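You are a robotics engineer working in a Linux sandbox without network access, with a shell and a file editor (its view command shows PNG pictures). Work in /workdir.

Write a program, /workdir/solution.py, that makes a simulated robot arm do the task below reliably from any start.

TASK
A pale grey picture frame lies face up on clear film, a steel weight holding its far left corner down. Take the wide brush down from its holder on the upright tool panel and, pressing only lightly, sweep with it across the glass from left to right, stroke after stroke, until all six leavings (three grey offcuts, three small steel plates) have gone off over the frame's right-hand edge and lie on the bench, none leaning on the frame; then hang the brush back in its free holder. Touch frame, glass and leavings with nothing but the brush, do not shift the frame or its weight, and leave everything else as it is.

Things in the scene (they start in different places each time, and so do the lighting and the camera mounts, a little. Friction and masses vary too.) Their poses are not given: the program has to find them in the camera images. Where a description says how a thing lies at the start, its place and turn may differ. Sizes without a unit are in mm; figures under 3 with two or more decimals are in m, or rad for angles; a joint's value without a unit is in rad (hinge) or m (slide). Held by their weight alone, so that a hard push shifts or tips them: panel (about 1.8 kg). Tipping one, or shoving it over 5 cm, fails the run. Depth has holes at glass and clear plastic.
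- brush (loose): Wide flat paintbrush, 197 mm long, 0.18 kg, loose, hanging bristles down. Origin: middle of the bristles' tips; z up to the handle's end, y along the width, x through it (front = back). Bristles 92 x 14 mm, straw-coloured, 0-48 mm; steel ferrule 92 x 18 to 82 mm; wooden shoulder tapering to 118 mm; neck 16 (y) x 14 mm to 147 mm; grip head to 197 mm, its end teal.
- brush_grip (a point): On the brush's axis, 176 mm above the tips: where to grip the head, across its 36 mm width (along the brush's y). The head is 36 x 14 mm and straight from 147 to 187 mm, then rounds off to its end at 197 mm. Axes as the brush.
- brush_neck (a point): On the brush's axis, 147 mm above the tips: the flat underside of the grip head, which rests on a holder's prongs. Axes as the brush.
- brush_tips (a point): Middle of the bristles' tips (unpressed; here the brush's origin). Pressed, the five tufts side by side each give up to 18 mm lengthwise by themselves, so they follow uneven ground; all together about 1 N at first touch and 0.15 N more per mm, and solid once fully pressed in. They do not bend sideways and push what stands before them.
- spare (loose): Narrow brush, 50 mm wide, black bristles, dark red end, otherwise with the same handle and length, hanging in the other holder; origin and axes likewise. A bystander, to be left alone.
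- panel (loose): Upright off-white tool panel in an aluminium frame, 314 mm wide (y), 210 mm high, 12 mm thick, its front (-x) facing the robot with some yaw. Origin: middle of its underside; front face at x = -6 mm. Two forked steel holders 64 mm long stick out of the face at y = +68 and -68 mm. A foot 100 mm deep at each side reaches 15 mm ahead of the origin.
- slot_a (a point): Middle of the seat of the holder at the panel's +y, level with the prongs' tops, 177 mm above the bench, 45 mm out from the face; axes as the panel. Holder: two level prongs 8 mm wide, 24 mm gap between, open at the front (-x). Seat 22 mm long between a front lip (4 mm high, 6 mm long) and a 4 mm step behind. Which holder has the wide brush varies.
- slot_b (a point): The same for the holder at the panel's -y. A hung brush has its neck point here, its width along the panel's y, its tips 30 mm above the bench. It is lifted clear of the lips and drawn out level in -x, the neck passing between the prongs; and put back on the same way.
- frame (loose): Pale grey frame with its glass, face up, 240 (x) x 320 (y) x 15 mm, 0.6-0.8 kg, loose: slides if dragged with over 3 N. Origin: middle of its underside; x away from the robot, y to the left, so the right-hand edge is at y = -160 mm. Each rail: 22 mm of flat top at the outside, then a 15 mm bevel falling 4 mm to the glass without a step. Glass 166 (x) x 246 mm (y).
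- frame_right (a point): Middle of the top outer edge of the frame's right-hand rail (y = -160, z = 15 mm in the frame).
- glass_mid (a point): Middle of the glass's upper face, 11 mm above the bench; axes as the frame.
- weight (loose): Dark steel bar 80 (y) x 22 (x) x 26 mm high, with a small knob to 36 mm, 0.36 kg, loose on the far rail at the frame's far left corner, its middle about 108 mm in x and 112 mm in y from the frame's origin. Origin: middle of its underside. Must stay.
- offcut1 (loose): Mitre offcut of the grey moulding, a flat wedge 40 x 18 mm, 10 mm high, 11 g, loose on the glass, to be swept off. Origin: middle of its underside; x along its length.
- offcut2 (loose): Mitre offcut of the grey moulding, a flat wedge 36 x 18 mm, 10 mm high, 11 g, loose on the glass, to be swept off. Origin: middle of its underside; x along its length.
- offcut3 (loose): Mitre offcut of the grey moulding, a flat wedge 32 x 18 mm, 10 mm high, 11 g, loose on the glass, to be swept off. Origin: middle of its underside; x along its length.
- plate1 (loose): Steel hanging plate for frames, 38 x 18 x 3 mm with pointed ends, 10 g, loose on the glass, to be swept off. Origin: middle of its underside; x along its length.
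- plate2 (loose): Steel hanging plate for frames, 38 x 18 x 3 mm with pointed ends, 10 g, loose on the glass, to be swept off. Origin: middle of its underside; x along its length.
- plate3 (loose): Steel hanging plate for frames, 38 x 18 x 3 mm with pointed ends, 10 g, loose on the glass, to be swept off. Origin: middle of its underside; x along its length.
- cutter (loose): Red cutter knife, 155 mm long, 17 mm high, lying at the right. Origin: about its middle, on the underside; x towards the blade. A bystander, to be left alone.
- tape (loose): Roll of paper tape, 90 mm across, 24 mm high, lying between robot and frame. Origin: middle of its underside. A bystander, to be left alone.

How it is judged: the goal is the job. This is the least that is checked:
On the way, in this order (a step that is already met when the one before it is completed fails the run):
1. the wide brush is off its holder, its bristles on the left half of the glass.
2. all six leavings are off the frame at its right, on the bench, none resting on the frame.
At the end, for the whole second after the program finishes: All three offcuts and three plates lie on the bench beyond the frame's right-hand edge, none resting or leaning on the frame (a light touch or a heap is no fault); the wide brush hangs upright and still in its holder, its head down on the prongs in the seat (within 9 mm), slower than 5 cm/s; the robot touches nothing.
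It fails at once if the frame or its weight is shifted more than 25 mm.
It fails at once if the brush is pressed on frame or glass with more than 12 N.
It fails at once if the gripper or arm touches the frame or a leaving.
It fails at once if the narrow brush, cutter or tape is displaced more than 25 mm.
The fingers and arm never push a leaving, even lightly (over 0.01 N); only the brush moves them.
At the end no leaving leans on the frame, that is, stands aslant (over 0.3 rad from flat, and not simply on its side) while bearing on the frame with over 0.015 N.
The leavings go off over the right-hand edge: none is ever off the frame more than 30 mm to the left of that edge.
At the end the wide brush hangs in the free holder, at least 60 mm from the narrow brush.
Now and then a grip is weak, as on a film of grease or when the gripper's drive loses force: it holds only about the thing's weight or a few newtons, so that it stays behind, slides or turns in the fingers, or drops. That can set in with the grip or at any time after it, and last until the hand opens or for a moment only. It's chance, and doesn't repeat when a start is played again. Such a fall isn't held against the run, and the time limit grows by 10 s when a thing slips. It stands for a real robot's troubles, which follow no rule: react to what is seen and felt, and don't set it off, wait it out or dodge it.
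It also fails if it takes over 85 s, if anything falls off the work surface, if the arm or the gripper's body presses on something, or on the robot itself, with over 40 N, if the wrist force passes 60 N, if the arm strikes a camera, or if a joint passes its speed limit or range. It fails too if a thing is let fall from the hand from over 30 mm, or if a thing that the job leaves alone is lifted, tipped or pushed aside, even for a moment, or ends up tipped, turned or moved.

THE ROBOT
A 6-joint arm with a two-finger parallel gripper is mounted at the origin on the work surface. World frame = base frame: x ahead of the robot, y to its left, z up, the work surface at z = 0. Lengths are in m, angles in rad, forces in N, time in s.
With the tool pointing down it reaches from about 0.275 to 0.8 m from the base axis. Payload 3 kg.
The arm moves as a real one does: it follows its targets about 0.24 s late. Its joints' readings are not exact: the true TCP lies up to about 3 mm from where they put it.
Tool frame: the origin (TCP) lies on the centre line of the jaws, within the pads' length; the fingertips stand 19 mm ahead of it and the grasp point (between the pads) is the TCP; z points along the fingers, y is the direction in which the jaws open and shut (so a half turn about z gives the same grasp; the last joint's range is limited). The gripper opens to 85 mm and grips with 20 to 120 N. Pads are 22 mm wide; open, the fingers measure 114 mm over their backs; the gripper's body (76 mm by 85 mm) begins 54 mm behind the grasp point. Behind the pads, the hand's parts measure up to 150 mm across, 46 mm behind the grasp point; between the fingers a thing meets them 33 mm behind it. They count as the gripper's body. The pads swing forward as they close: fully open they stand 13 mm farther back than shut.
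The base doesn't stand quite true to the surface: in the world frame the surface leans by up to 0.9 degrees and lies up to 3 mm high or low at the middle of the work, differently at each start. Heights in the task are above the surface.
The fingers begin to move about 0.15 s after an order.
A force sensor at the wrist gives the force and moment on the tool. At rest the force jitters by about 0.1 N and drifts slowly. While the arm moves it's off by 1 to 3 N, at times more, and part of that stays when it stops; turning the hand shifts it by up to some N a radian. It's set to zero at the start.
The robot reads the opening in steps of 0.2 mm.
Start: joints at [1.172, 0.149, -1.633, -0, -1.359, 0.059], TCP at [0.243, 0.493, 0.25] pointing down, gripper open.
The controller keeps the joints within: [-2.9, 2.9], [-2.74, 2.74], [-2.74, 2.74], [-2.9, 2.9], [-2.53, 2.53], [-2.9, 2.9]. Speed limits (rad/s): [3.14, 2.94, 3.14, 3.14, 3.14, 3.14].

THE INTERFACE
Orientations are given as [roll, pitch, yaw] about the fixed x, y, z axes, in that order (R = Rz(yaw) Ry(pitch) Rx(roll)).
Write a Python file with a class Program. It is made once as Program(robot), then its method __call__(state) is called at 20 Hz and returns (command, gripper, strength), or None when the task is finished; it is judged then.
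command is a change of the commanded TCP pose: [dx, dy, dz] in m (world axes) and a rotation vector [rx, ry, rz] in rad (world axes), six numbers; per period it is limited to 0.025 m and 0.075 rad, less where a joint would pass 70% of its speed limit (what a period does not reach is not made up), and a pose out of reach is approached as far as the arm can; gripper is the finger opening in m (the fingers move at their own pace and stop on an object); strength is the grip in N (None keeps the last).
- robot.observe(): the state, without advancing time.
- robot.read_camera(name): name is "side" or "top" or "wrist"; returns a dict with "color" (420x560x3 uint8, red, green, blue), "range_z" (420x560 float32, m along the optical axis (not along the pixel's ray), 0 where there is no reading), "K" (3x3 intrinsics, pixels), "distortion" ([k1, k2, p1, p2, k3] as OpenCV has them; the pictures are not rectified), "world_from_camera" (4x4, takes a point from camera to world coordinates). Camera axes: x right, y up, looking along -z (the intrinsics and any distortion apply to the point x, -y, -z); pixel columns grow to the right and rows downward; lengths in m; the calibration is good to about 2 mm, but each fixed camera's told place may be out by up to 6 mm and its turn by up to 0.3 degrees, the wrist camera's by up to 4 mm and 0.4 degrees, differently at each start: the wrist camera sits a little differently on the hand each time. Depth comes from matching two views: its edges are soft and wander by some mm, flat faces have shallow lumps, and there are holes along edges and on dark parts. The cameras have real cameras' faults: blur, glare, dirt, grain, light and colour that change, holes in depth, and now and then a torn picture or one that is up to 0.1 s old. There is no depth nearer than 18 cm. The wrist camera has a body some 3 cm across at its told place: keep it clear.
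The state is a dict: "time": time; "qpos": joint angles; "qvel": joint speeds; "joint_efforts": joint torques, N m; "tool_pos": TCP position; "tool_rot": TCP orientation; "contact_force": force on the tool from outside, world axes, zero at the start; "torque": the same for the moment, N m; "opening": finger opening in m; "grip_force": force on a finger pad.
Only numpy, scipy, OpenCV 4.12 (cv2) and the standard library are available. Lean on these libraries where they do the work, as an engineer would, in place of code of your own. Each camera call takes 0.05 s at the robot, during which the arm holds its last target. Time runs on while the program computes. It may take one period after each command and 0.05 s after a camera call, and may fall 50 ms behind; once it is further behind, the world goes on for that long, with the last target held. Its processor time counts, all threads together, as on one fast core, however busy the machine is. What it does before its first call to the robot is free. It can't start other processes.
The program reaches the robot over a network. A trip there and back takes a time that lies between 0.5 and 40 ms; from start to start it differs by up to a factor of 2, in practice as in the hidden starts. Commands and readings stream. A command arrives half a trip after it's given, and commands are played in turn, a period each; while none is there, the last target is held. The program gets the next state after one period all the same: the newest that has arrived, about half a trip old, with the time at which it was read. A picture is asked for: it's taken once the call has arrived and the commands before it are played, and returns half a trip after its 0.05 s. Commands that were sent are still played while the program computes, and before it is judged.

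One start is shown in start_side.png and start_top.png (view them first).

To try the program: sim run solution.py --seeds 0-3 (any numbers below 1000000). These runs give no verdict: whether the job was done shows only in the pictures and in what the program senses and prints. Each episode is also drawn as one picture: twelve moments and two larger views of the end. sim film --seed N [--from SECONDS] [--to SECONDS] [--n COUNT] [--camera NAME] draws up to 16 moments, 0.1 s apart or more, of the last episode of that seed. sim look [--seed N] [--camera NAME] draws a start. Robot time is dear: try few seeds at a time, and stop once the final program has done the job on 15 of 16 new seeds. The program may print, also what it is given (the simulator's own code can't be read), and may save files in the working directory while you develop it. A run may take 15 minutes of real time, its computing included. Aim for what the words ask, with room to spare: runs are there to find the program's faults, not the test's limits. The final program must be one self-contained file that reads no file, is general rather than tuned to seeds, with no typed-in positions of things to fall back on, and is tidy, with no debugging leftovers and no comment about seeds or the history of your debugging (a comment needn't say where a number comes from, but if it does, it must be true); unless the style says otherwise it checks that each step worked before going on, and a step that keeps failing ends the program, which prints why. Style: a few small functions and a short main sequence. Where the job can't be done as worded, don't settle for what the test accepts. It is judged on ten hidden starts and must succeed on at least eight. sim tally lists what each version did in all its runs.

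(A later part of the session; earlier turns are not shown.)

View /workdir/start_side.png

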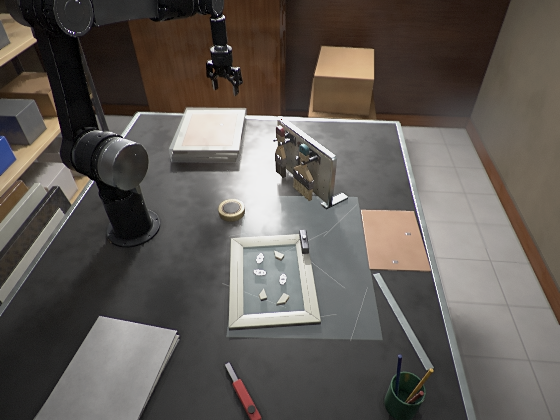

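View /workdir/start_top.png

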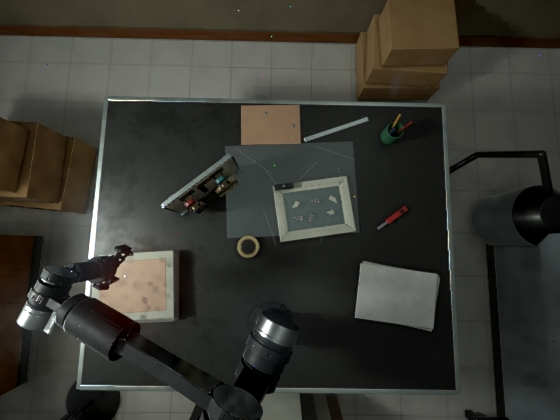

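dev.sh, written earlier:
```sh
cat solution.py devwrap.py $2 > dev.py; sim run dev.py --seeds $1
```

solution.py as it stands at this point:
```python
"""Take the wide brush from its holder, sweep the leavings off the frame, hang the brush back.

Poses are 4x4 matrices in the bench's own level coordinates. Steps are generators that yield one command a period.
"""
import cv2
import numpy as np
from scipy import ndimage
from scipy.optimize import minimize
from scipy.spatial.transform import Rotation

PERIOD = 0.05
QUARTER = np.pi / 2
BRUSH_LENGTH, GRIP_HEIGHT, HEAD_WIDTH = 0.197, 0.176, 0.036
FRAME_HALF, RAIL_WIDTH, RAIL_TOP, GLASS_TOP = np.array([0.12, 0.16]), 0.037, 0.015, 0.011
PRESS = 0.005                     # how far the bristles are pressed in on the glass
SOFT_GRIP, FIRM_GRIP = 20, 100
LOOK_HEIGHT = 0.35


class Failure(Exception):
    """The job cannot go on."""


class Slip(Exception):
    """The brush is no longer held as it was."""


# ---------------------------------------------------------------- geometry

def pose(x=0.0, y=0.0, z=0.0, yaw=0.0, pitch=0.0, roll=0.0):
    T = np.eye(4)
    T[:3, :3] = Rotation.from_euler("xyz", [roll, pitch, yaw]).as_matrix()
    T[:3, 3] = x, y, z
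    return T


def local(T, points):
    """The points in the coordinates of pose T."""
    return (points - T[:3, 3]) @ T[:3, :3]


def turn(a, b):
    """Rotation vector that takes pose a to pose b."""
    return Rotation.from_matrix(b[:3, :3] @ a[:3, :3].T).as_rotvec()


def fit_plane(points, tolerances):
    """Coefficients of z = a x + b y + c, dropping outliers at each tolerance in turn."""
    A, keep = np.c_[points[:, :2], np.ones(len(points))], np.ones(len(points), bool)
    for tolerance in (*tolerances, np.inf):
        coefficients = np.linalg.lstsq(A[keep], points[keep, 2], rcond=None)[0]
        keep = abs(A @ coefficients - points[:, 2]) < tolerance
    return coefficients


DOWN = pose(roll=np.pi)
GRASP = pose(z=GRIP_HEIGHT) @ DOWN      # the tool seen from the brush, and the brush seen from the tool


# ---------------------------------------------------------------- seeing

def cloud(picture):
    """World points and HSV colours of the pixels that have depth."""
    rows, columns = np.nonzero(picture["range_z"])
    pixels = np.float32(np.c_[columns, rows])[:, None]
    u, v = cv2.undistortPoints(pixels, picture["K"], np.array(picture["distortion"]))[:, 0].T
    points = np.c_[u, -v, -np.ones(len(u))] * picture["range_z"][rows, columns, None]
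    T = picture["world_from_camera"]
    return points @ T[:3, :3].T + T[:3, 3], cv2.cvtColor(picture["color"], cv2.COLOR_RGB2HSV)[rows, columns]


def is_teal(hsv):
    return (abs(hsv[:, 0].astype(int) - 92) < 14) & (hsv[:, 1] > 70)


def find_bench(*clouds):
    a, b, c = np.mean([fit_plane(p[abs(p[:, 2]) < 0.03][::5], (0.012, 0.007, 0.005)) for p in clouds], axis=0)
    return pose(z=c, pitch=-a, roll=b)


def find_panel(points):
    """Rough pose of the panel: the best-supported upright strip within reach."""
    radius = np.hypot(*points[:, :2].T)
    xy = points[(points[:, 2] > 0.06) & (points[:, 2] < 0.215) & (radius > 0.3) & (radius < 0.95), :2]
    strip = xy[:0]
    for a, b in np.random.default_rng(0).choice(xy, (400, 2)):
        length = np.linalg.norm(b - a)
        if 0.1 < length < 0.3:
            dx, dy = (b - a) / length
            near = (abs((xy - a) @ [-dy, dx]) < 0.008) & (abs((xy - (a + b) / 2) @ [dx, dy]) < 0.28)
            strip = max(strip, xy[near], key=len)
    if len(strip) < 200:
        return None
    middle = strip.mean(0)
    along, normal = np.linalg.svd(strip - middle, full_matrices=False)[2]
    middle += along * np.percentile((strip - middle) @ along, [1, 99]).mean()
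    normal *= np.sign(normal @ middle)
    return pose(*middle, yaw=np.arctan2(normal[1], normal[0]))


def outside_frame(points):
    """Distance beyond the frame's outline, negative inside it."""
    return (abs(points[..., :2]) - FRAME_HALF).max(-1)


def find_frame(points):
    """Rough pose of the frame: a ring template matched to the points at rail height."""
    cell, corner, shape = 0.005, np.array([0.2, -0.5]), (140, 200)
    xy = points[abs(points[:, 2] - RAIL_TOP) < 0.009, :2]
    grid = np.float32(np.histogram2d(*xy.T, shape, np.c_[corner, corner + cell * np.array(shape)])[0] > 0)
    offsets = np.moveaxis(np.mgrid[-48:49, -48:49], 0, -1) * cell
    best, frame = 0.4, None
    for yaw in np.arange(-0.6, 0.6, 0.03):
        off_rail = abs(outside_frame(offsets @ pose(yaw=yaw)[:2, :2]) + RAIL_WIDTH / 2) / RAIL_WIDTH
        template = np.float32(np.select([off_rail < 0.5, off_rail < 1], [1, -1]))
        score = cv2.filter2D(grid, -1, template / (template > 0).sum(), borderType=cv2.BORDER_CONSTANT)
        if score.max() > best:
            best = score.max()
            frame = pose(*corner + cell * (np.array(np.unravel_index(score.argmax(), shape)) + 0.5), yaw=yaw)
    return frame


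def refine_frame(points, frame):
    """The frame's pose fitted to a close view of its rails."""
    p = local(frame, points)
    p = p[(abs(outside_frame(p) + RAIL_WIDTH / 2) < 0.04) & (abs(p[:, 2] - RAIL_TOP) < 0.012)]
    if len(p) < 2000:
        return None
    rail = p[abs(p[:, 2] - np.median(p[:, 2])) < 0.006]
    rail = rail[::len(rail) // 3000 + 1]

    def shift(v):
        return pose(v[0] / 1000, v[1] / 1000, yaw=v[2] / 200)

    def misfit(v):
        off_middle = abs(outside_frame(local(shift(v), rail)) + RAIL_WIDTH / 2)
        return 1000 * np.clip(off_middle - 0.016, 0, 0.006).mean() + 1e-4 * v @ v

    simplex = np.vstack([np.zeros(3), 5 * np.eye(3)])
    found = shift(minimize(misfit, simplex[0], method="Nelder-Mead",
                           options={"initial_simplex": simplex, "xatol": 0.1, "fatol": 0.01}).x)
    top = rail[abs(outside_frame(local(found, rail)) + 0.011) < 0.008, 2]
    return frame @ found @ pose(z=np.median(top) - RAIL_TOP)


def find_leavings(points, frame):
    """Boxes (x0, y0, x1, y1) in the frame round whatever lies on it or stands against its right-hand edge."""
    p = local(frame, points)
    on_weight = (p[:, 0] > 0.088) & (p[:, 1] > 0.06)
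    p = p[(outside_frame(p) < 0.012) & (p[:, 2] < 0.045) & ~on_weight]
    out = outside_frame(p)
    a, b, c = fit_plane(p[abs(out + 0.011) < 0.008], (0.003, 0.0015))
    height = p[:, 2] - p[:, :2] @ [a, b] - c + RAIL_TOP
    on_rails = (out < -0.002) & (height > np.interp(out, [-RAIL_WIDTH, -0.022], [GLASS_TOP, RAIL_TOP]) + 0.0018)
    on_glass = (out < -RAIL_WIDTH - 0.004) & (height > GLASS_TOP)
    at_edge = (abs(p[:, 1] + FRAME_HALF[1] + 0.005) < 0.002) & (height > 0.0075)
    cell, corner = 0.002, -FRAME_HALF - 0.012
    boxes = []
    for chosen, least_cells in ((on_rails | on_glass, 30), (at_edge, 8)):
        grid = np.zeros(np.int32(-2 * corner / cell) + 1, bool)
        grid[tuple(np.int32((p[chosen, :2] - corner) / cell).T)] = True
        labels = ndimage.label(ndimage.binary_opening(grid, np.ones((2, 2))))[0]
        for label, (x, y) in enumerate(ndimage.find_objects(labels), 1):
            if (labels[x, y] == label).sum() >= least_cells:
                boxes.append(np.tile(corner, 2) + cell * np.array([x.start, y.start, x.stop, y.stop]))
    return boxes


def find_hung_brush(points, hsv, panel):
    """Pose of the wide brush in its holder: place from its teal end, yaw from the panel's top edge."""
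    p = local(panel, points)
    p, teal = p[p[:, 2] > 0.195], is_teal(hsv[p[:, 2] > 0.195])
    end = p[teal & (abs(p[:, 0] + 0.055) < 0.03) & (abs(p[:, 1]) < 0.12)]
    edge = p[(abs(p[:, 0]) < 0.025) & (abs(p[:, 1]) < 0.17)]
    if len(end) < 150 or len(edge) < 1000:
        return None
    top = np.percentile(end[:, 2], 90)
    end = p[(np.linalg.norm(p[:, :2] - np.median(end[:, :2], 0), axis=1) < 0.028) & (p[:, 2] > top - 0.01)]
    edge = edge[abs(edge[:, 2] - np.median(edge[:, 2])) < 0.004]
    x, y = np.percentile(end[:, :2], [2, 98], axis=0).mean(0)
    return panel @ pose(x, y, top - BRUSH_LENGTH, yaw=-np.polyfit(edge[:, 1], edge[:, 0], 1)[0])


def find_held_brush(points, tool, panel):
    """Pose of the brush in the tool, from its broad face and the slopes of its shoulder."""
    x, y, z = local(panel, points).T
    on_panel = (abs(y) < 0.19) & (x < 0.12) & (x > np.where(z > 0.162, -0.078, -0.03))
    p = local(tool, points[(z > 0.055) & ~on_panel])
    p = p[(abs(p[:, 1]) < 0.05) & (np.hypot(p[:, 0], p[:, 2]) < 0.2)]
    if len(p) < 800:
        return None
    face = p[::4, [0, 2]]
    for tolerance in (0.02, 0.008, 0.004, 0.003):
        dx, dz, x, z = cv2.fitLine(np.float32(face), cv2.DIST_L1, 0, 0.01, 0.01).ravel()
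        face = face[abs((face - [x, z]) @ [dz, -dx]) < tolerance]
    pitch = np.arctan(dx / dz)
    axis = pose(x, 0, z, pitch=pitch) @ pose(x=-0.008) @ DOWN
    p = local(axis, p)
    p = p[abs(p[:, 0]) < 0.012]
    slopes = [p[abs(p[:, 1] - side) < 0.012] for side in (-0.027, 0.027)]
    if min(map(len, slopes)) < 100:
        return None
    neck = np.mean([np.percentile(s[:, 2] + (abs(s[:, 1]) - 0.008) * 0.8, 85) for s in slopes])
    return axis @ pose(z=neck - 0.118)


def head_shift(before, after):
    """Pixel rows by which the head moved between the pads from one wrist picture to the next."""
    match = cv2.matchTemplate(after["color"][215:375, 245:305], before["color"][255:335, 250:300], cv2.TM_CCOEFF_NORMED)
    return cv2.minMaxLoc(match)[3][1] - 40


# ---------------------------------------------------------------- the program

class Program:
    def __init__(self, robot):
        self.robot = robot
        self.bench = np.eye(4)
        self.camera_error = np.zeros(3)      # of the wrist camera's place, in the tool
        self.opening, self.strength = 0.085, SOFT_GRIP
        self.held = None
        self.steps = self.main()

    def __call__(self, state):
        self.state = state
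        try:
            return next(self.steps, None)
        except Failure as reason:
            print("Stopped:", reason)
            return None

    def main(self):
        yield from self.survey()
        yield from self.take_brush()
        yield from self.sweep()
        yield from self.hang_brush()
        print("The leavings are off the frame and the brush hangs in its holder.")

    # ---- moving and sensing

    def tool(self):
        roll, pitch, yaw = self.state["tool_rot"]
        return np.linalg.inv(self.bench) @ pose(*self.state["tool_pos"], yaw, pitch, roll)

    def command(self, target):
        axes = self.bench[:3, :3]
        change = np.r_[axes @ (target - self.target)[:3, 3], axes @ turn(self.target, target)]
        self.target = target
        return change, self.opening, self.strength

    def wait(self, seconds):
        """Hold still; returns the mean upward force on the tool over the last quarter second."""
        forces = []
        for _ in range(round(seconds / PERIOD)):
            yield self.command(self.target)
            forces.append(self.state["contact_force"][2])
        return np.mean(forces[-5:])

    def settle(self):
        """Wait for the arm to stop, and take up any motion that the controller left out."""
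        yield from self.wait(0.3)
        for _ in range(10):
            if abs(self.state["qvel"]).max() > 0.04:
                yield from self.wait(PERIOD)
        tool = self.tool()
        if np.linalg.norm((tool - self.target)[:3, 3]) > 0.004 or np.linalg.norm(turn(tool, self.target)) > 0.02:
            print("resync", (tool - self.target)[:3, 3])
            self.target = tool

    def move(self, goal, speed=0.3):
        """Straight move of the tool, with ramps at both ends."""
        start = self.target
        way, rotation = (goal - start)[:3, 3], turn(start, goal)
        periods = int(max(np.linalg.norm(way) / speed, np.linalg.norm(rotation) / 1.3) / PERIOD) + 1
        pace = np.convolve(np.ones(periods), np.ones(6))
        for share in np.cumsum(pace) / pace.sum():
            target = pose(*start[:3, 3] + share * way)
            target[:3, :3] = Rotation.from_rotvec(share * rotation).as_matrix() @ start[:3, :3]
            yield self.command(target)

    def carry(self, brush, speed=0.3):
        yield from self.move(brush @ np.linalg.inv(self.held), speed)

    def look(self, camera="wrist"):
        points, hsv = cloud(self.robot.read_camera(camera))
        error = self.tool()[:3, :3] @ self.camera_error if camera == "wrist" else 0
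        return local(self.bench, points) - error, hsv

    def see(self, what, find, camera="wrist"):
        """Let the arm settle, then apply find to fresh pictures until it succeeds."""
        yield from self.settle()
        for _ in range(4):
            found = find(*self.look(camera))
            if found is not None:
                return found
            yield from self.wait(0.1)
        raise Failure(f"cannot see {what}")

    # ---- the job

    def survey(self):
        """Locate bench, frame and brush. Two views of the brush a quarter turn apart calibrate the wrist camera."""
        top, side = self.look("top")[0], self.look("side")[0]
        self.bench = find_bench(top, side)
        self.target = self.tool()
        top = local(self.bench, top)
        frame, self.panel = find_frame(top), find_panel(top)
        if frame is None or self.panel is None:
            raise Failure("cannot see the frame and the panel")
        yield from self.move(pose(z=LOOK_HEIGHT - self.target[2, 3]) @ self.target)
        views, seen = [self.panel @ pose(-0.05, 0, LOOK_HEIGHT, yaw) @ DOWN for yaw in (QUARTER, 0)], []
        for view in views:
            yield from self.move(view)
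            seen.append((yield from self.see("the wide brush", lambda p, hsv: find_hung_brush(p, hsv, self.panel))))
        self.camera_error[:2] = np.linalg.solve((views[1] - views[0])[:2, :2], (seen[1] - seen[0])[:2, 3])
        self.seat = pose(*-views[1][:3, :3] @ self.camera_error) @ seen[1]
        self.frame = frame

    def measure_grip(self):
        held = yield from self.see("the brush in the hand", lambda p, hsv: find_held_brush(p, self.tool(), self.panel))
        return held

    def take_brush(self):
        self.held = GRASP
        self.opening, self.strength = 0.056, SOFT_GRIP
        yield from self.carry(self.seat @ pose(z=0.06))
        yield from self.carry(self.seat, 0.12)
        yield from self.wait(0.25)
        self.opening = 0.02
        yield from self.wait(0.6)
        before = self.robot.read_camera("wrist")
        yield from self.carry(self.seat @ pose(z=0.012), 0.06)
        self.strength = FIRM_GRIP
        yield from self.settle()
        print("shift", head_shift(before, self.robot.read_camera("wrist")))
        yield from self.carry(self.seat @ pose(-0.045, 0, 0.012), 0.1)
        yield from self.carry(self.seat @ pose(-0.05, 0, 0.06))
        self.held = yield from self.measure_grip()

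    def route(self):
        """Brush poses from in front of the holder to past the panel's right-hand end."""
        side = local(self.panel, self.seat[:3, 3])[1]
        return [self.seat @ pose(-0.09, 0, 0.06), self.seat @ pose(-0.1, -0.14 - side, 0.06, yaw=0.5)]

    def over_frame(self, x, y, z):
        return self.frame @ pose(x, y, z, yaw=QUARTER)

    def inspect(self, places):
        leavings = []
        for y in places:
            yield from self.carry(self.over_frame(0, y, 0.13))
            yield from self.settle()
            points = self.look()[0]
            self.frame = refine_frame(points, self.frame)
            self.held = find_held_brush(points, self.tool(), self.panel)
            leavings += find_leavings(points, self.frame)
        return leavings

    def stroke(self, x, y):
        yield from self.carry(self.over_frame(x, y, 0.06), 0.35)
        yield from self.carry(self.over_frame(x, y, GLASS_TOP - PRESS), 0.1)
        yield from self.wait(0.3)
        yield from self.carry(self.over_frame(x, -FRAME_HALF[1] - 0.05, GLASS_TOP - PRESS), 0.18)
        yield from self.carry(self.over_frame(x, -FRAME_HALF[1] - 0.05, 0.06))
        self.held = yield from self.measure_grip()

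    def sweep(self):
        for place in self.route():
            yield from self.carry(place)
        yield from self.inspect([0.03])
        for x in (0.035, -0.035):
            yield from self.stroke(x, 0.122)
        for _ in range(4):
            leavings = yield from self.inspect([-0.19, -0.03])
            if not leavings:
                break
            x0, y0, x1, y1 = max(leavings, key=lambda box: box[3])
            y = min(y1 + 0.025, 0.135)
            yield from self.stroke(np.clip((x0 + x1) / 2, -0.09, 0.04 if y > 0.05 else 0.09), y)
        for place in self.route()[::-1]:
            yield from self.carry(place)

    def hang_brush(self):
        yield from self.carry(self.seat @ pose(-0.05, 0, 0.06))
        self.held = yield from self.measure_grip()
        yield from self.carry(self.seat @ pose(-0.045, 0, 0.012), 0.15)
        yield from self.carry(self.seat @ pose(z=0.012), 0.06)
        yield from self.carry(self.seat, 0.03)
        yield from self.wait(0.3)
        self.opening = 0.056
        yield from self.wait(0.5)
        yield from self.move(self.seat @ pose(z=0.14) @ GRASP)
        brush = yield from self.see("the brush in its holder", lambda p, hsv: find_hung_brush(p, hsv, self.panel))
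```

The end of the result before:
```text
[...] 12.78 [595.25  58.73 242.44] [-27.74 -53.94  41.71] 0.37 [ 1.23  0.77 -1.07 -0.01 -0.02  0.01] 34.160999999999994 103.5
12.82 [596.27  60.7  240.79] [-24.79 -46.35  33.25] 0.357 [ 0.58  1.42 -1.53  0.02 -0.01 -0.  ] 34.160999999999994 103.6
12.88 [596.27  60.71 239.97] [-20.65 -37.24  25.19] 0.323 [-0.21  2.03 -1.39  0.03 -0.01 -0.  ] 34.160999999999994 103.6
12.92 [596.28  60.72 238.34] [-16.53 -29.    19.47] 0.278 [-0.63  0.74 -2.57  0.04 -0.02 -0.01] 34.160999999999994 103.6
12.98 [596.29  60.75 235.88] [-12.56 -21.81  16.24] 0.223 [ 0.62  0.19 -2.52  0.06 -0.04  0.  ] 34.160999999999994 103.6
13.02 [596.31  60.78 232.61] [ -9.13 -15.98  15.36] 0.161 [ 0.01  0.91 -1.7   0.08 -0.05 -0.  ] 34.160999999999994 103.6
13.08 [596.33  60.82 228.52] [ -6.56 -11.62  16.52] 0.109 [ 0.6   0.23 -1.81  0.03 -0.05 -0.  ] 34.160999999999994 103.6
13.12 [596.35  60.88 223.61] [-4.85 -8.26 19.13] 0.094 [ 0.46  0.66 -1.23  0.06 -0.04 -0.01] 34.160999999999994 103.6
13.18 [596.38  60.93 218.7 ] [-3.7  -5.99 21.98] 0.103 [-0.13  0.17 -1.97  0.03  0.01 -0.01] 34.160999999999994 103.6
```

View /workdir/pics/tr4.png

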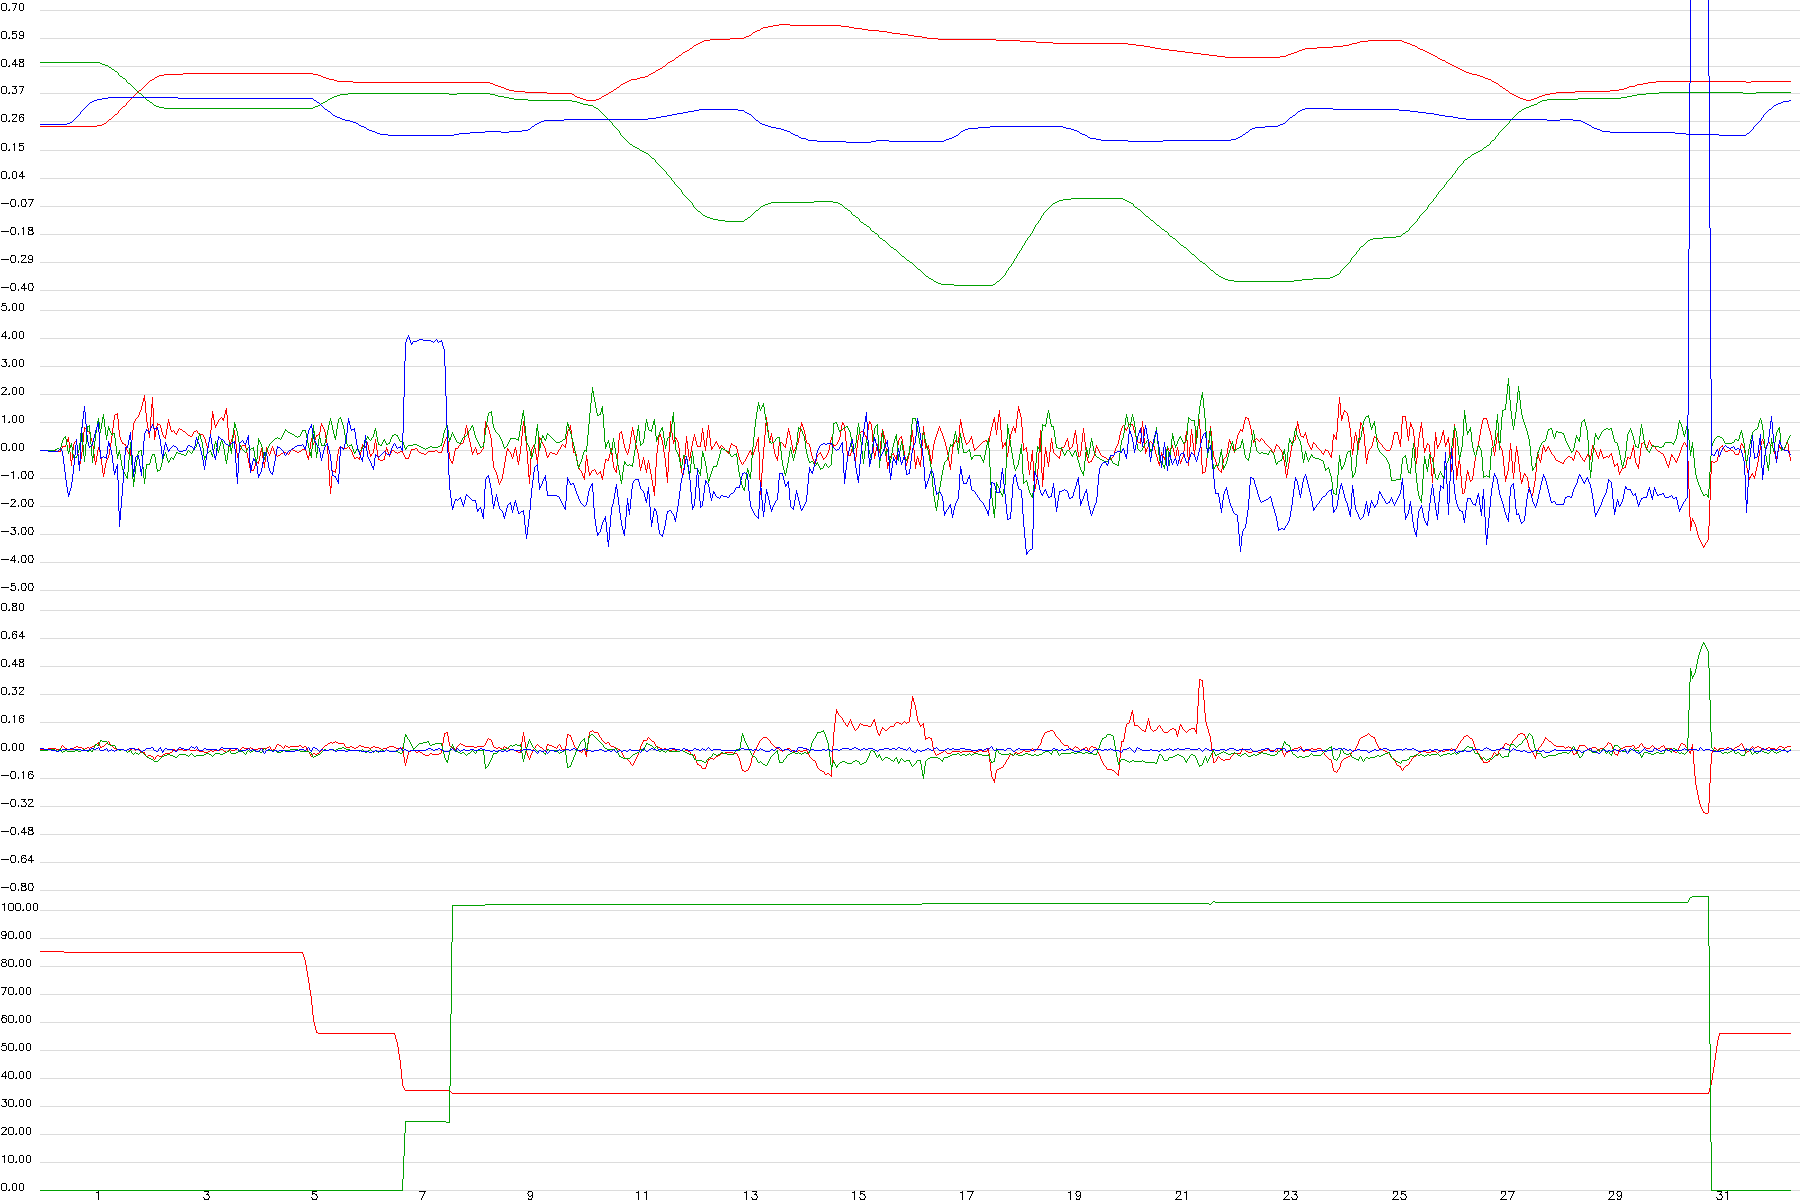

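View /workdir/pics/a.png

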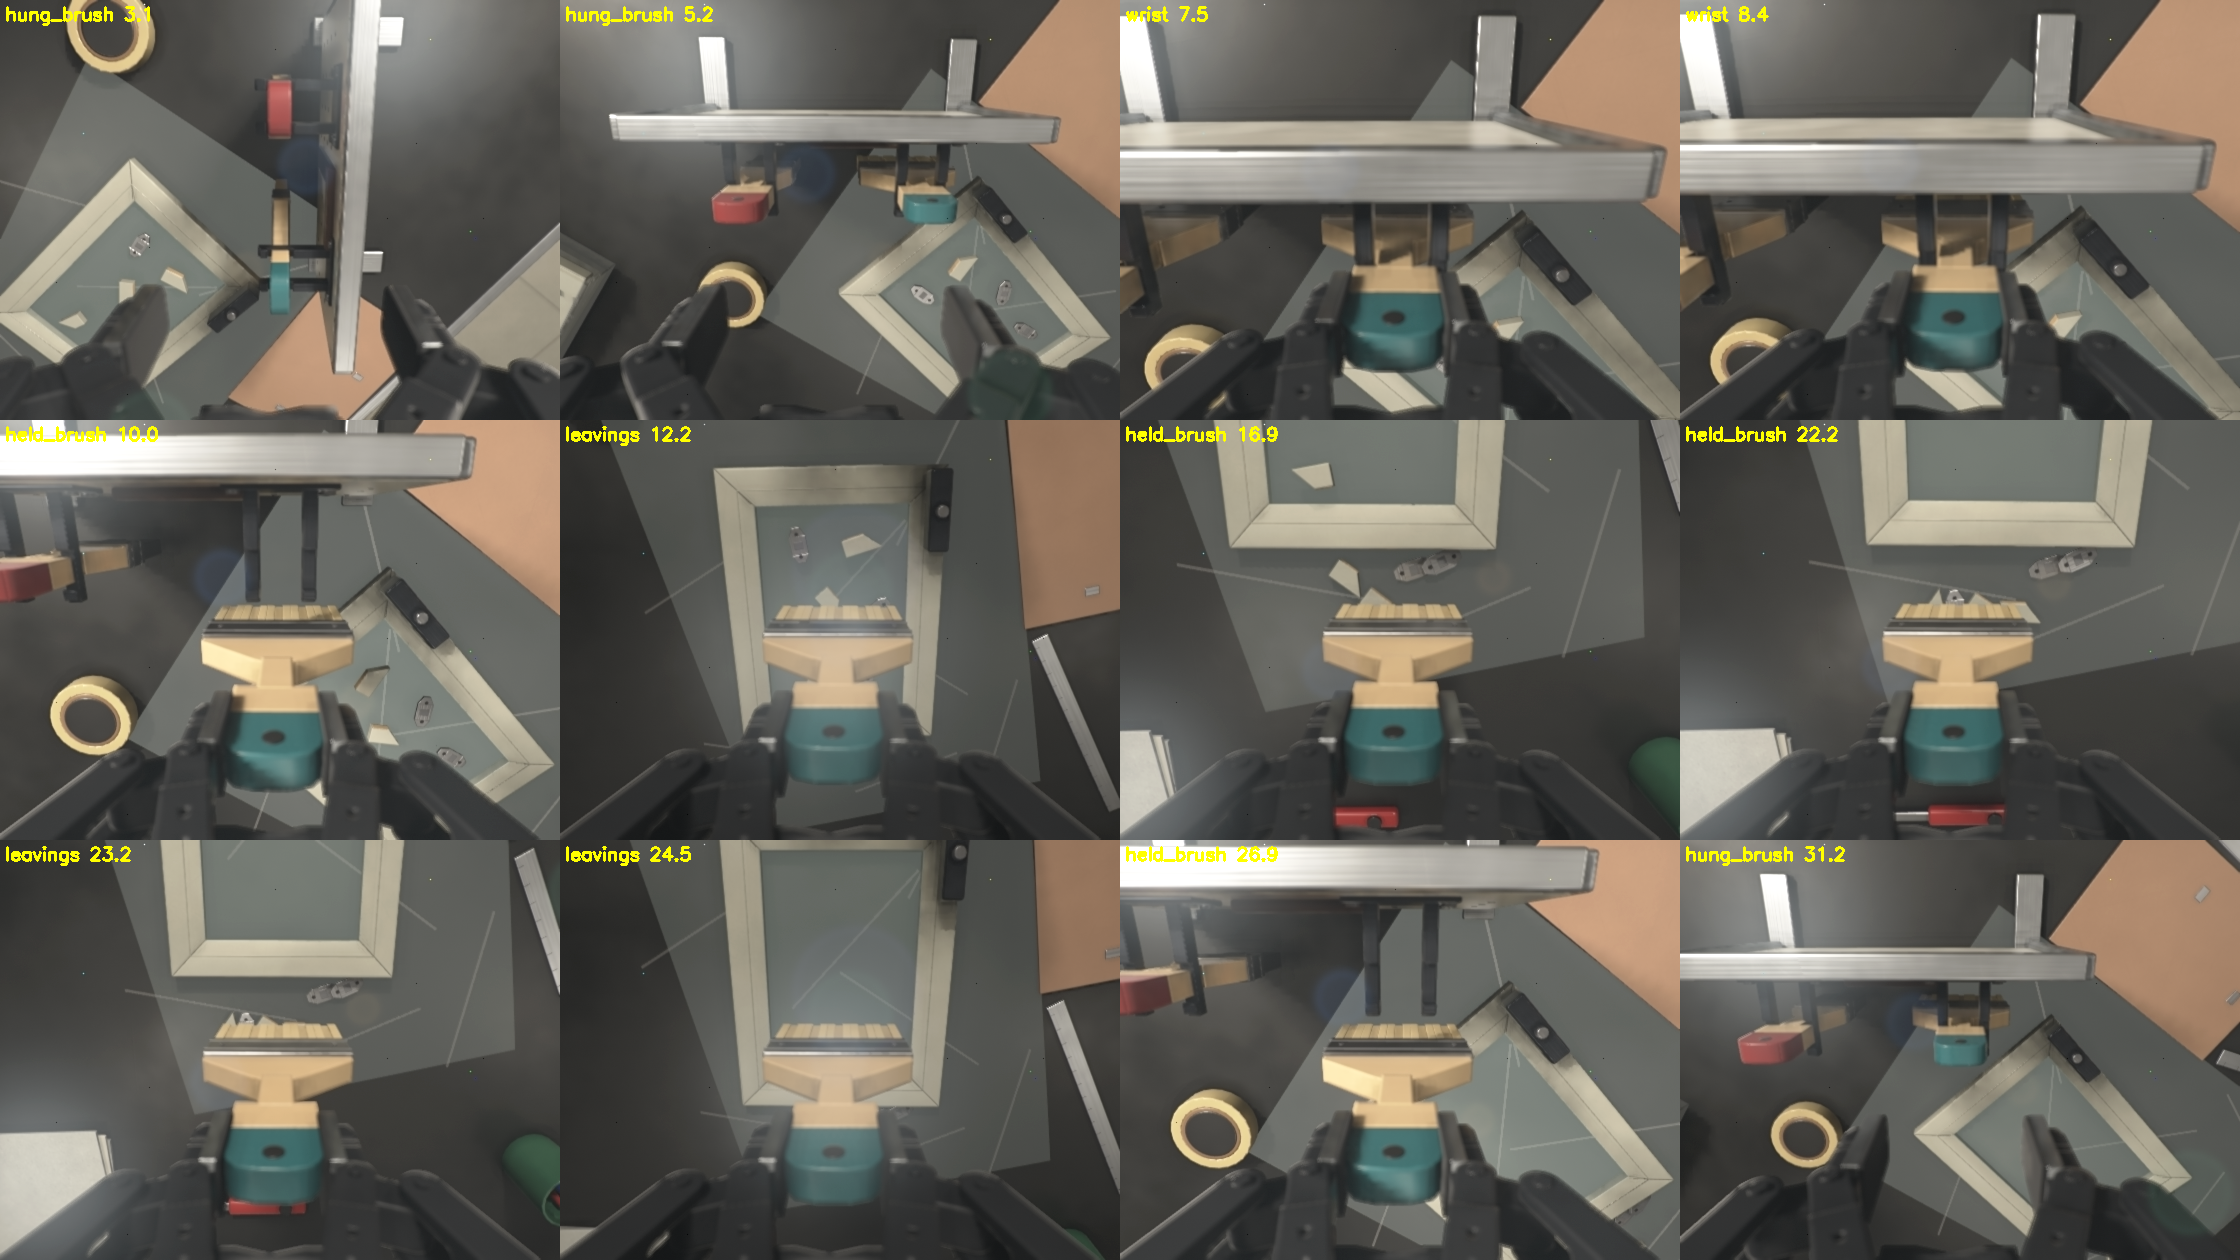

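```bash
cd /workdir; cat > kin.py <<'E'
import numpy as np,pickle,glob
from scipy.spatial.transform import Rotation as Rot
from scipy.optimize import least_squares
from solution import pose,turn,DOWN
def fk(q,p):
    T=pose(z=p[0],yaw=q[0])@pose(x=p[1],pitch=q[1])@pose(z=p[2])@pose(pitch=-q[2])@pose(x=p[3],y=p[4],z=p[5],yaw=p[8]*q[3])@pose(pitch=-q[4])@pose(x=p[7],z=p[6],yaw=q[5]+np.pi)
    return T
if __name__=='__main__':
    D=np.vstack([pickle.load(open(f,'rb'))[1][::10] for f in glob.glob('old/b_*')+glob.glob('d/b_*') if pickle.load(open(f,'rb'))[1].shape[1]>20])
    for s in (1,-1):
        def res(p):
            return np.concatenate([np.r_[(T:=fk(r[15:21],np.r_[p,s]))[:3,3]-r[1:4],turn(T,pose(*r[1:4],r[23],r[22],r[21]))*.2] for r in D[::3]])
        o=least_squares(res,[.2,0,.4,0,0,.4,.3,0]); print(s,o.x.round(4),np.abs(o.fun).max())
E
python3 kin.py
```

```text
1 [ 0.2795  0.009   0.3723 -0.0053 -0.0302  0.4912  0.2966 -0.0046] 0.07133908340006917
-1 [-0.0835  0.3561  0.2307 -0.0091 -0.0387  0.3357 -0.1768  0.1614] 0.4537367159072517
```

```bash
cd /workdir; cat > kin.py <<'E'
import numpy as np,pickle,glob,itertools
from scipy.optimize import least_squares
from solution import pose,turn,DOWN
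def fk(q,p):
    return pose(z=p[0],yaw=q[0])@pose(x=p[1],pitch=q[1])@pose(x=p[9],z=p[2])@pose(pitch=-q[2])@pose(x=p[3],y=p[4],z=p[5],yaw=q[3])@pose(y=p[8],pitch=-q[4])@pose(x=p[7],z=p[6],yaw=q[5]+np.pi)
if __name__=='__main__':
    D=np.vstack([pickle.load(open(f,'rb'))[1][::10] for f in glob.glob('old/b_*')+glob.glob('d/b_*') if pickle.load(open(f,'rb'))[1].shape[1]>20])
    def res(p):
        return np.concatenate([np.r_[(T:=fk(r[15:21],p))[:3,3]-r[1:4],turn(T,pose(*r[1:4],r[23],r[22],r[21]))*.2] for r in D[::3]])
    o=least_squares(res,[.2,0,.4,0,0,.4,.3,0,0,0]); print(o.x.round(4).tolist(),np.abs(o.fun).reshape(-1,6).max(0))
    print(D[::12,15:21].round(2))
E
python3 kin.py
```

```text
[0.283, -0.0, 0.3768, 0.0, 0.0181, 0.5043, 0.2996, 0.0, -0.0504, 0.0] [8.99218477e-11 1.07511874e-10 1.29287470e-10 4.09761644e-11
 4.54889905e-11 4.91679995e-11]
[[ 1.17  0.15 -1.63  0.   -1.36  0.06]
 [ 0.34  0.48 -1.29 -0.01 -1.36 -0.28]
 [-0.56  0.7  -1.41  1.03 -1.72 -2.26]
 [-0.21  0.4  -1.37 -0.33 -1.32 -1.73]
 [-0.19  0.26 -1.41 -0.34 -1.42 -1.75]
 [-0.2   0.22 -1.49 -0.33 -1.38 -1.72]
 [-0.22  0.17 -1.63 -0.35 -1.29 -1.72]
 [-0.23  0.17 -1.65 -0.34 -1.26 -1.73]
 [-0.23  0.18 -1.66 -0.34 -1.25 -1.72]
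 [ 0.38  0.85 -0.76 -0.05 -1.85 -0.24]
 [ 0.8   0.18 -1.37  0.01 -1.58  0.31]
 [ 1.34 -0.19 -2.72 -1.95 -0.88  2.54]
 [ 0.43  0.38 -1.17 -0.   -1.59 -1.74]
 [ 0.31  0.34 -1.41 -0.   -1.38 -0.3 ]
 [-0.23  0.38 -1.49 -0.   -1.26 -1.84]
 [-0.41  0.31 -1.57 -0.01 -1.25 -2.02]
 [ 0.32  0.41 -1.39 -0.01 -1.35 -0.3 ]
 [ 0.8   0.19 -1.37  0.01 -1.58 -1.23]
 [ 0.95  0.13 -1.61  0.01 -1.39  0.43]
 [ 0.04  0.28 -1.61  0.01 -1.26 -1.35]
 [-0.19  0.07 -1.85 -0.   -1.23 -1.57]
 [ 0.95  0.14 -1.59  0.01 -1.42  0.43]
 [ 0.9   0.08 -1.5   0.   -1.56 -0.77]
 [ 0.78  0.2  -1.65  0.01 -1.31  0.24]
 [-0.03  0.43 -1.41 -0.   -1.32 -1.44]
 [-0.05  0.25 -1.65 -0.01 -1.25 -1.46]
 [ 0.32 -0.06 -1.81  0.   -1.41 -0.76]
 [ 1.17  0.15 -1.63  0.   -1.36  0.06]
 [ 0.33  0.44 -1.29  0.01 -1.41 -0.33]
 [ 0.05  0.16 -1.53  0.01 -1.44 -1.35]
 [ 0.19  0.11 -1.73  0.01 -1.29 -1.22]
 [-0.04  0.13 -1.55  0.   -1.46 -1.39]
 [ 0.33  0.42 -1.12  0.01 -1.6  -0.33]]
```

```bash
cd /workdir; python3 - <<'E'
s=open('solution.py').read()
a=s.index('class Program:')
s=s[:a]+'''class Program:
    def __init__(self, robot):
        self.robot = robot
        self.bench = np.eye(4)
        self.camera_error = np.zeros(3)      # of the wrist camera's place, in the tool
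        self.opening, self.strength = 0.085, SOFT_GRIP
        self.held = None                     # the brush's pose in the tool, while it is held
        self.lanes = [0.035, -0.035]         # full strokes still to make, as x in the frame
        self.steps = self.main()

    def __call__(self, state):
        self.state = state
        try:
            return next(self.steps, None)
        except Failure as reason:
            print("Stopped:", reason)
            return None

    def main(self):
        yield from self.survey()
        clean, hung = False, True
        for _ in range(5):
            try:
                if not hung:
                    yield from self.pick_up_brush()
                elif not (yield from self.take_brush()):
                    continue
                elif not clean:
                    clean = yield from self.sweep()
                hung = yield from self.hang_brush()
            except Dropped:
                print("The brush has dropped.")
                hung = False
            if clean and hung:
                print("The leavings are off the frame and the brush hangs in its holder.")
                return
        raise Failure("the brush keeps slipping" if clean or self.lanes else "leavings remain on the frame")

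    # ---- moving and sensing

    def tool(self):
        roll, pitch, yaw = self.state["tool_rot"]
        return np.linalg.inv(self.bench) @ pose(*self.state["tool_pos"], yaw, pitch, roll)

    def command(self, target):
        if self.held is not None and self.state["opening"] < HEAD_WIDTH - 0.01:
            self.held = None
            raise Dropped
        axes = self.bench[:3, :3]
        change = np.r_[axes @ (target - self.target)[:3, 3], axes @ turn(self.target, target)]
        self.target = target
        return change, self.opening, self.strength

    def wait(self, seconds):
        """Hold still; returns the mean force on the tool over the last quarter second."""
        forces = []
        for _ in range(round(seconds / PERIOD)):
            yield self.command(self.target)
            forces.append(self.state["contact_force"])
        return np.mean(forces[-5:], axis=0)

    def settle(self):
        """Wait for the arm to stop, and take up any motion that the controller left out. Returns the force."""
        force = yield from self.wait(0.6)
        tool = self.tool()
        if np.linalg.norm((tool - self.target)[:3, 3]) > 0.008 or np.linalg.norm(turn(tool, self.target)) > 0.03:
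            print("resync", (tool - self.target)[:3, 3])
            self.target = tool
        return force

    def move(self, goal, speed=0.3, force_limit=np.inf):
        """Straight move of the tool, ramped at both ends. Stops and returns False if the force changes by the limit."""
        start, force = self.target, self.state["contact_force"]
        way, rotation = (goal - start)[:3, 3], turn(start, goal)
        periods = int(max(np.linalg.norm(way) / speed, np.linalg.norm(rotation) / 1.2) / PERIOD) + 1
        pace = np.convolve(np.ones(periods), np.ones(6))
        for share in np.cumsum(pace) / pace.sum():
            if np.linalg.norm(self.state["contact_force"] - force) > force_limit:
                return False
            target = pose(*start[:3, 3] + share * way)
            target[:3, :3] = Rotation.from_rotvec(share * rotation).as_matrix() @ start[:3, :3]
            yield self.command(target)
        return True

    def rise(self, height):
        yield from self.move(pose(z=max(height - self.target[2, 3], 0)) @ self.target)

    def carry(self, brush, speed=0.3, force_limit=np.inf):
        return (yield from self.move(brush @ np.linalg.inv(self.held), speed, force_limit))

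    def travel(self, goal):
        """Carry the brush to the goal, passing well in front of the panel."""
        yield from self.rise(CARRY_HEIGHT + GRIP_HEIGHT)
        for end in (self.target @ self.held, goal):
            x, _, z = local(self.panel, end[:3, 3])
            yield from self.carry(pose(*self.panel[:3, :3] @ [min(-0.15 - x, 0), 0, CARRY_HEIGHT - z]) @ end)
        yield from self.carry(goal)

    def look(self, camera="wrist"):
        points, hsv = cloud(self.robot.read_camera(camera))
        error = self.tool()[:3, :3] @ self.camera_error if camera == "wrist" else 0
        return local(self.bench, points) - error, hsv

    def see(self, find, what=None):
        """Apply find to fresh wrist pictures until it succeeds. It is fatal not to see a thing that is named."""
        yield from self.settle()
        for _ in range(3):
            found = find(*self.look())
            if found is not None:
                return found
            yield from self.wait(0.1)
        if what:
            raise Failure(f"cannot see {what}")

    def see_hung_brush(self, what=None):
        return (yield from self.see(lambda points, hsv: find_hung_brush(points, hsv, self.panel), what))

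    def check_grip(self):
        """Measure how the brush sits in the hand; True if it is fit to sweep with."""
        self.held = yield from self.see(lambda points, _: find_held_brush(points, self.tool(), self.panel),
                                        "the brush in the hand")
        return (abs(self.held[2, 3] - GRIP_HEIGHT) < 0.008 and np.linalg.norm(turn(self.held, GRASP)) < 0.08
                and self.state["grip_force"] > FIRM_GRIP / 2)

    def let_go(self):
        self.held = None
        self.opening, self.strength = HEAD_WIDTH + 0.02, SOFT_GRIP
        yield from self.wait(0.5)

    # ---- the job

    def survey(self):
        """Locate bench, frame and brush. Two views of the brush a quarter turn apart calibrate the wrist camera."""
        top, side = self.look("top")[0], self.look("side")[0]
        self.bench = find_bench(top, side)
        self.target = self.tool()
        top = local(self.bench, top)
        self.frame, self.panel = find_frame(top), find_panel(top)
        if self.frame is None or self.panel is None:
            raise Failure("cannot see the frame and the panel")
        yield from self.rise(LOOK_HEIGHT)
        views, seen = [self.panel @ pose(-0.05, 0, LOOK_HEIGHT, yaw) @ DOWN for yaw in (QUARTER, 0)], []
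        for view in views:
            yield from self.move(view)
            seen.append((yield from self.see_hung_brush("the wide brush")))
        self.camera_error[:2] = np.linalg.solve((views[1] - views[0])[:2, :2], (seen[1] - seen[0])[:2, 3])
        self.seat = pose(*-views[1][:3, :3] @ self.camera_error) @ seen[1]

    def take_brush(self):
        """Grip softly, since closing pads push down on the holder, and firmly once off the prongs."""
        self.opening = HEAD_WIDTH + 0.02
        yield from self.move(self.seat @ pose(z=0.06) @ GRASP)
        yield from self.move(self.seat @ GRASP, 0.1)
        yield from self.settle()
        self.opening = 0.0
        yield from self.wait(0.6)
        before = self.robot.read_camera("wrist")
        yield from self.move(self.seat @ pose(z=LIFT) @ GRASP, 0.06)
        self.strength = FIRM_GRIP
        yield from self.settle()
        if abs(head_shift(before, self.robot.read_camera("wrist"))) > 4 or self.state["grip_force"] < FIRM_GRIP / 2:
            print("The brush stayed behind.")
            yield from self.move(self.seat @ pose(z=LIFT / 2) @ GRASP, 0.06)
            yield from self.let_go()
            return False
        self.held = GRASP
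        yield from self.carry(self.seat @ pose(-0.045, 0, LIFT), 0.08)
        return True

    def over_frame(self, x, y, z):
        return self.frame @ pose(x, y, z, yaw=QUARTER)

    def inspect(self, y):
        """Look at the part of the frame to the left of y; returns the leavings there."""
        def examine(points, _):
            frame = refine_frame(points, self.frame)
            return None if frame is None else (frame, find_leavings(points, frame))

        yield from self.carry(self.over_frame(0, y, 0.13))
        self.frame, leavings = yield from self.see(examine, "the frame")
        return leavings

    def stroke(self, x, y):
        """One stroke from (x, y) out over the right-hand edge; False if the grip is not sound."""
        yield from self.carry(self.over_frame(x, y, 0.065))
        if not (yield from self.check_grip()):
            return False
        free = yield from self.wait(0.25)
        yield from self.carry(self.over_frame(x, y, GLASS_TOP - PRESS), 0.08)
        print("press", (yield from self.settle()) - free)
        done = yield from self.carry(self.over_frame(x, -FRAME_HALF[1] - 0.05, GLASS_TOP - PRESS), 0.18, 8)
        yield from self.rise(0.065 + GRIP_HEIGHT)
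        return (yield from self.check_grip()) and done

    def sweep(self):
        """Full strokes, then strokes aimed at what is left; True once the frame is seen to be clear."""
        yield from self.travel(self.over_frame(0, -0.01, 0.13))
        yield from self.inspect(-0.01)
        while self.lanes:
            if not (yield from self.stroke(self.lanes[0], 0.122)):
                return False
            self.lanes.pop(0)
        while True:
            leavings = (yield from self.inspect(-0.18)) + (yield from self.inspect(-0.01))
            if not leavings or self.state["time"] > 65:
                return not leavings
            x0, _, x1, y1 = max(leavings, key=lambda box: box[3])
            y = min(y1 + 0.025, 0.145)
            if not (yield from self.stroke(np.clip((x0 + x1) / 2, -0.09, 0.04 if y > 0.05 else 0.09), y)):
                return False

    def hang_brush(self):
        """Hang the brush up, however it sits in the hand; True if it is then seen in its seat."""
        yield from self.rise(CARRY_HEIGHT + GRIP_HEIGHT)
        yield from self.check_grip()
        yield from self.travel(self.seat @ pose(-0.05, 0, 0.05))
        for _ in range(3):
            yield from self.check_grip()
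            yield from self.carry(self.seat @ pose(-0.045, 0, LIFT), 0.1)
            yield from self.wait(0.3)
            if (yield from self.carry(self.seat @ pose(z=LIFT), 0.05, 5)):
                break
            yield from self.carry(self.seat @ pose(-0.05, 0, LIFT), 0.05)
        else:
            raise Failure("the brush does not go into its holder")
        yield from self.carry(self.seat @ pose(z=0.002), 0.03)
        yield from self.settle()
        yield from self.let_go()
        yield from self.move(self.target @ pose(z=-0.05))
        yield from self.move(self.seat @ pose(z=0.14) @ GRASP)
        brush = yield from self.see_hung_brush()
        return brush is not None and (abs(local(self.seat, brush[:3, 3])) < [0.007, 0.007, 0.003]).all()

    def pick_up_brush(self):
        yield from self.let_go()
        x, y = self.target[:2, 3]
        yield from self.rise(0.45)
        yield from self.move(pose(x, y, 0.45, np.arctan2(y, x)) @ DOWN)
        yield from self.settle()
        for c in ("wrist","top","side"): self.look(c)
        raise Failure("todo")
'''
s=s.replace('''class Slip(Exception):
    """The brush is no longer held as it was."""''','''class Dropped(Exception):
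    """The brush has left the hand."""''')
s=s.replace("LOOK_HEIGHT = 0.35","LIFT = 0.013                      # of the brush above its seat, to clear the holder's lips\nLOOK_HEIGHT, CARRY_HEIGHT = 0.35, 0.09")
open('solution.py','w').write(s)
E
cat > drop.py <<'E'

_P2=Program
class Program(_P2):
    """test only: lets go of the brush at a time chosen from the scene"""
    t0=None
    def hook(s,r):
        if not hasattr(s,'seat'): return r
        if s.t0 is None: s.t0=TIMES[int(s.frame[0,3]*200+s.frame[1,3]*200+100)%len(TIMES)]; print('test drop at',s.t0)
        if s.t0<s.state['time']<s.t0+0.3: return r[0],0.045,r[2]
        return r
E
(echo "TIMES=[17.8,11.0,18.6,10.2]"; cat drop.py) > h.py;  mv d/b_* old/; bash dev.sh 5-8 h.py
```

```text
seed 5: ran (23.93 s, 0.1 s of it while the program computed)
  peaks (forces smoothed over 0.04 s; joint_speed as a share of its limit): {'wrist_N': 4.04, 'joint_speed': 0.42}
  printed:
    3.0 find_hung_brush [547.0, 354.1, 32.5, 0.0, 0.0, 25.2]
    5.3 find_hung_brush [551.5, 350.2, 32.1, 0.0, 0.0, 25.4]
    test drop at 17.8
    14.0 refine_frame [585.5, -44.5, 2.5, 0.0, 0.0, -4.9]
    14.0 find_leavings [[-48, 74, -22, 114], [-42, -16, -14, 18], [6, 48, 40, 78], [20, -16, 44, 22]]
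    15.5 find_held_brush [-0.6, 0.0, 176.7, 180.0, 0.5, 0.0]
    press [-0.23927025 -0.06012827  1.86547925]
    The brush has dropped.
    Stopped: todo
    /workdir/d/b_1799214370710.pkl
seed 6: ran (25.02 s, 0.11 s of it while the program computed)
  peaks (forces smoothed over 0.04 s; joint_speed as a share of its limit): {'wrist_N': 3.57, 'joint_speed': 0.47}
  printed:
    2.8 find_hung_brush [509.1, 258.9, 33.2, 0.0, 0.0, 29.4]
    5.0 find_hung_brush [509.7, 256.5, 33.2, 0.0, 0.0, 29.2]
    test drop at 18.6
    13.7 refine_frame [565.0, -154.6, 2.6, 0.0, 0.0, -2.4]
    13.7 find_leavings [[-58, 68, -28, 106], [-14, 8, 6, 40], [8, 66, 46, 86], [10, -24, 38, 12]]
    15.1 find_held_brush [-1.4, 0.0, 176.3, 180.0, 0.1, 0.0]
    press [-0.30641264 -0.63731552  1.77055868]
    The brush has dropped.
    Stopped: todo
    /workdir/d/b_1799214371843.pkl
seed 7: ran (14.92 s, 0.1 s of it while the program computed)
  peaks (forces smoothed over 0.04 s; joint_speed as a share of its limit): {'wrist_N': 4.6, 'joint_speed': 0.54}
  printed:
    2.6 find_hung_brush [479.2, 252.0, 33.1, 0.0, 0.0, 37.5]
    4.9 find_hung_brush [480.7, 252.1, 32.8, 0.0, 0.0, 37.3]
    test drop at 10.2
    The brush has dropped.
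    Stopped: todo
    /workdir/d/b_1799214356361.pkl
seed 8: ran (24.08 s, 0.1 s of it while the program computed)
  peaks (forces smoothed over 0.04 s; joint_speed as a share of its limit): {'wrist_N': 4.05, 'joint_speed': 0.43}
  printed:
    2.9 find_hung_brush [536.0, 375.8, 29.8, 0.0, 0.0, 23.8]
    5.2 find_hung_brush [536.0, 376.7, 29.0, 0.0, 0.0, 23.7]
    test drop at 17.8
    14.1 refine_frame [557.4, -91.3, -2.2, 0.0, 0.0, 6.8]
    14.1 find_leavings [[-52, 40, -22, 74], [-48, -20, -14, 10], [10, 58, 38, 92], [16, -8, 40, 24]]
    15.6 find_held_brush [-0.8, 0.0, 176.8, 180.0, 0.4, 0.0]
    press [-0.13791699 -0.01340401  1.92816632]
    The brush has dropped.
    Stopped: todo
    /workdir/d/b_1799214370296.pkl
seed 5 drawn, picture: /workdir/pics/film_18_5.png
seed 6 drawn, picture: /workdir/pics/film_18_6.png
seed 7 drawn, picture: /workdir/pics/film_18_7.png
seed 8 drawn, picture: /workdir/pics/film_18_8.png
4 run
```

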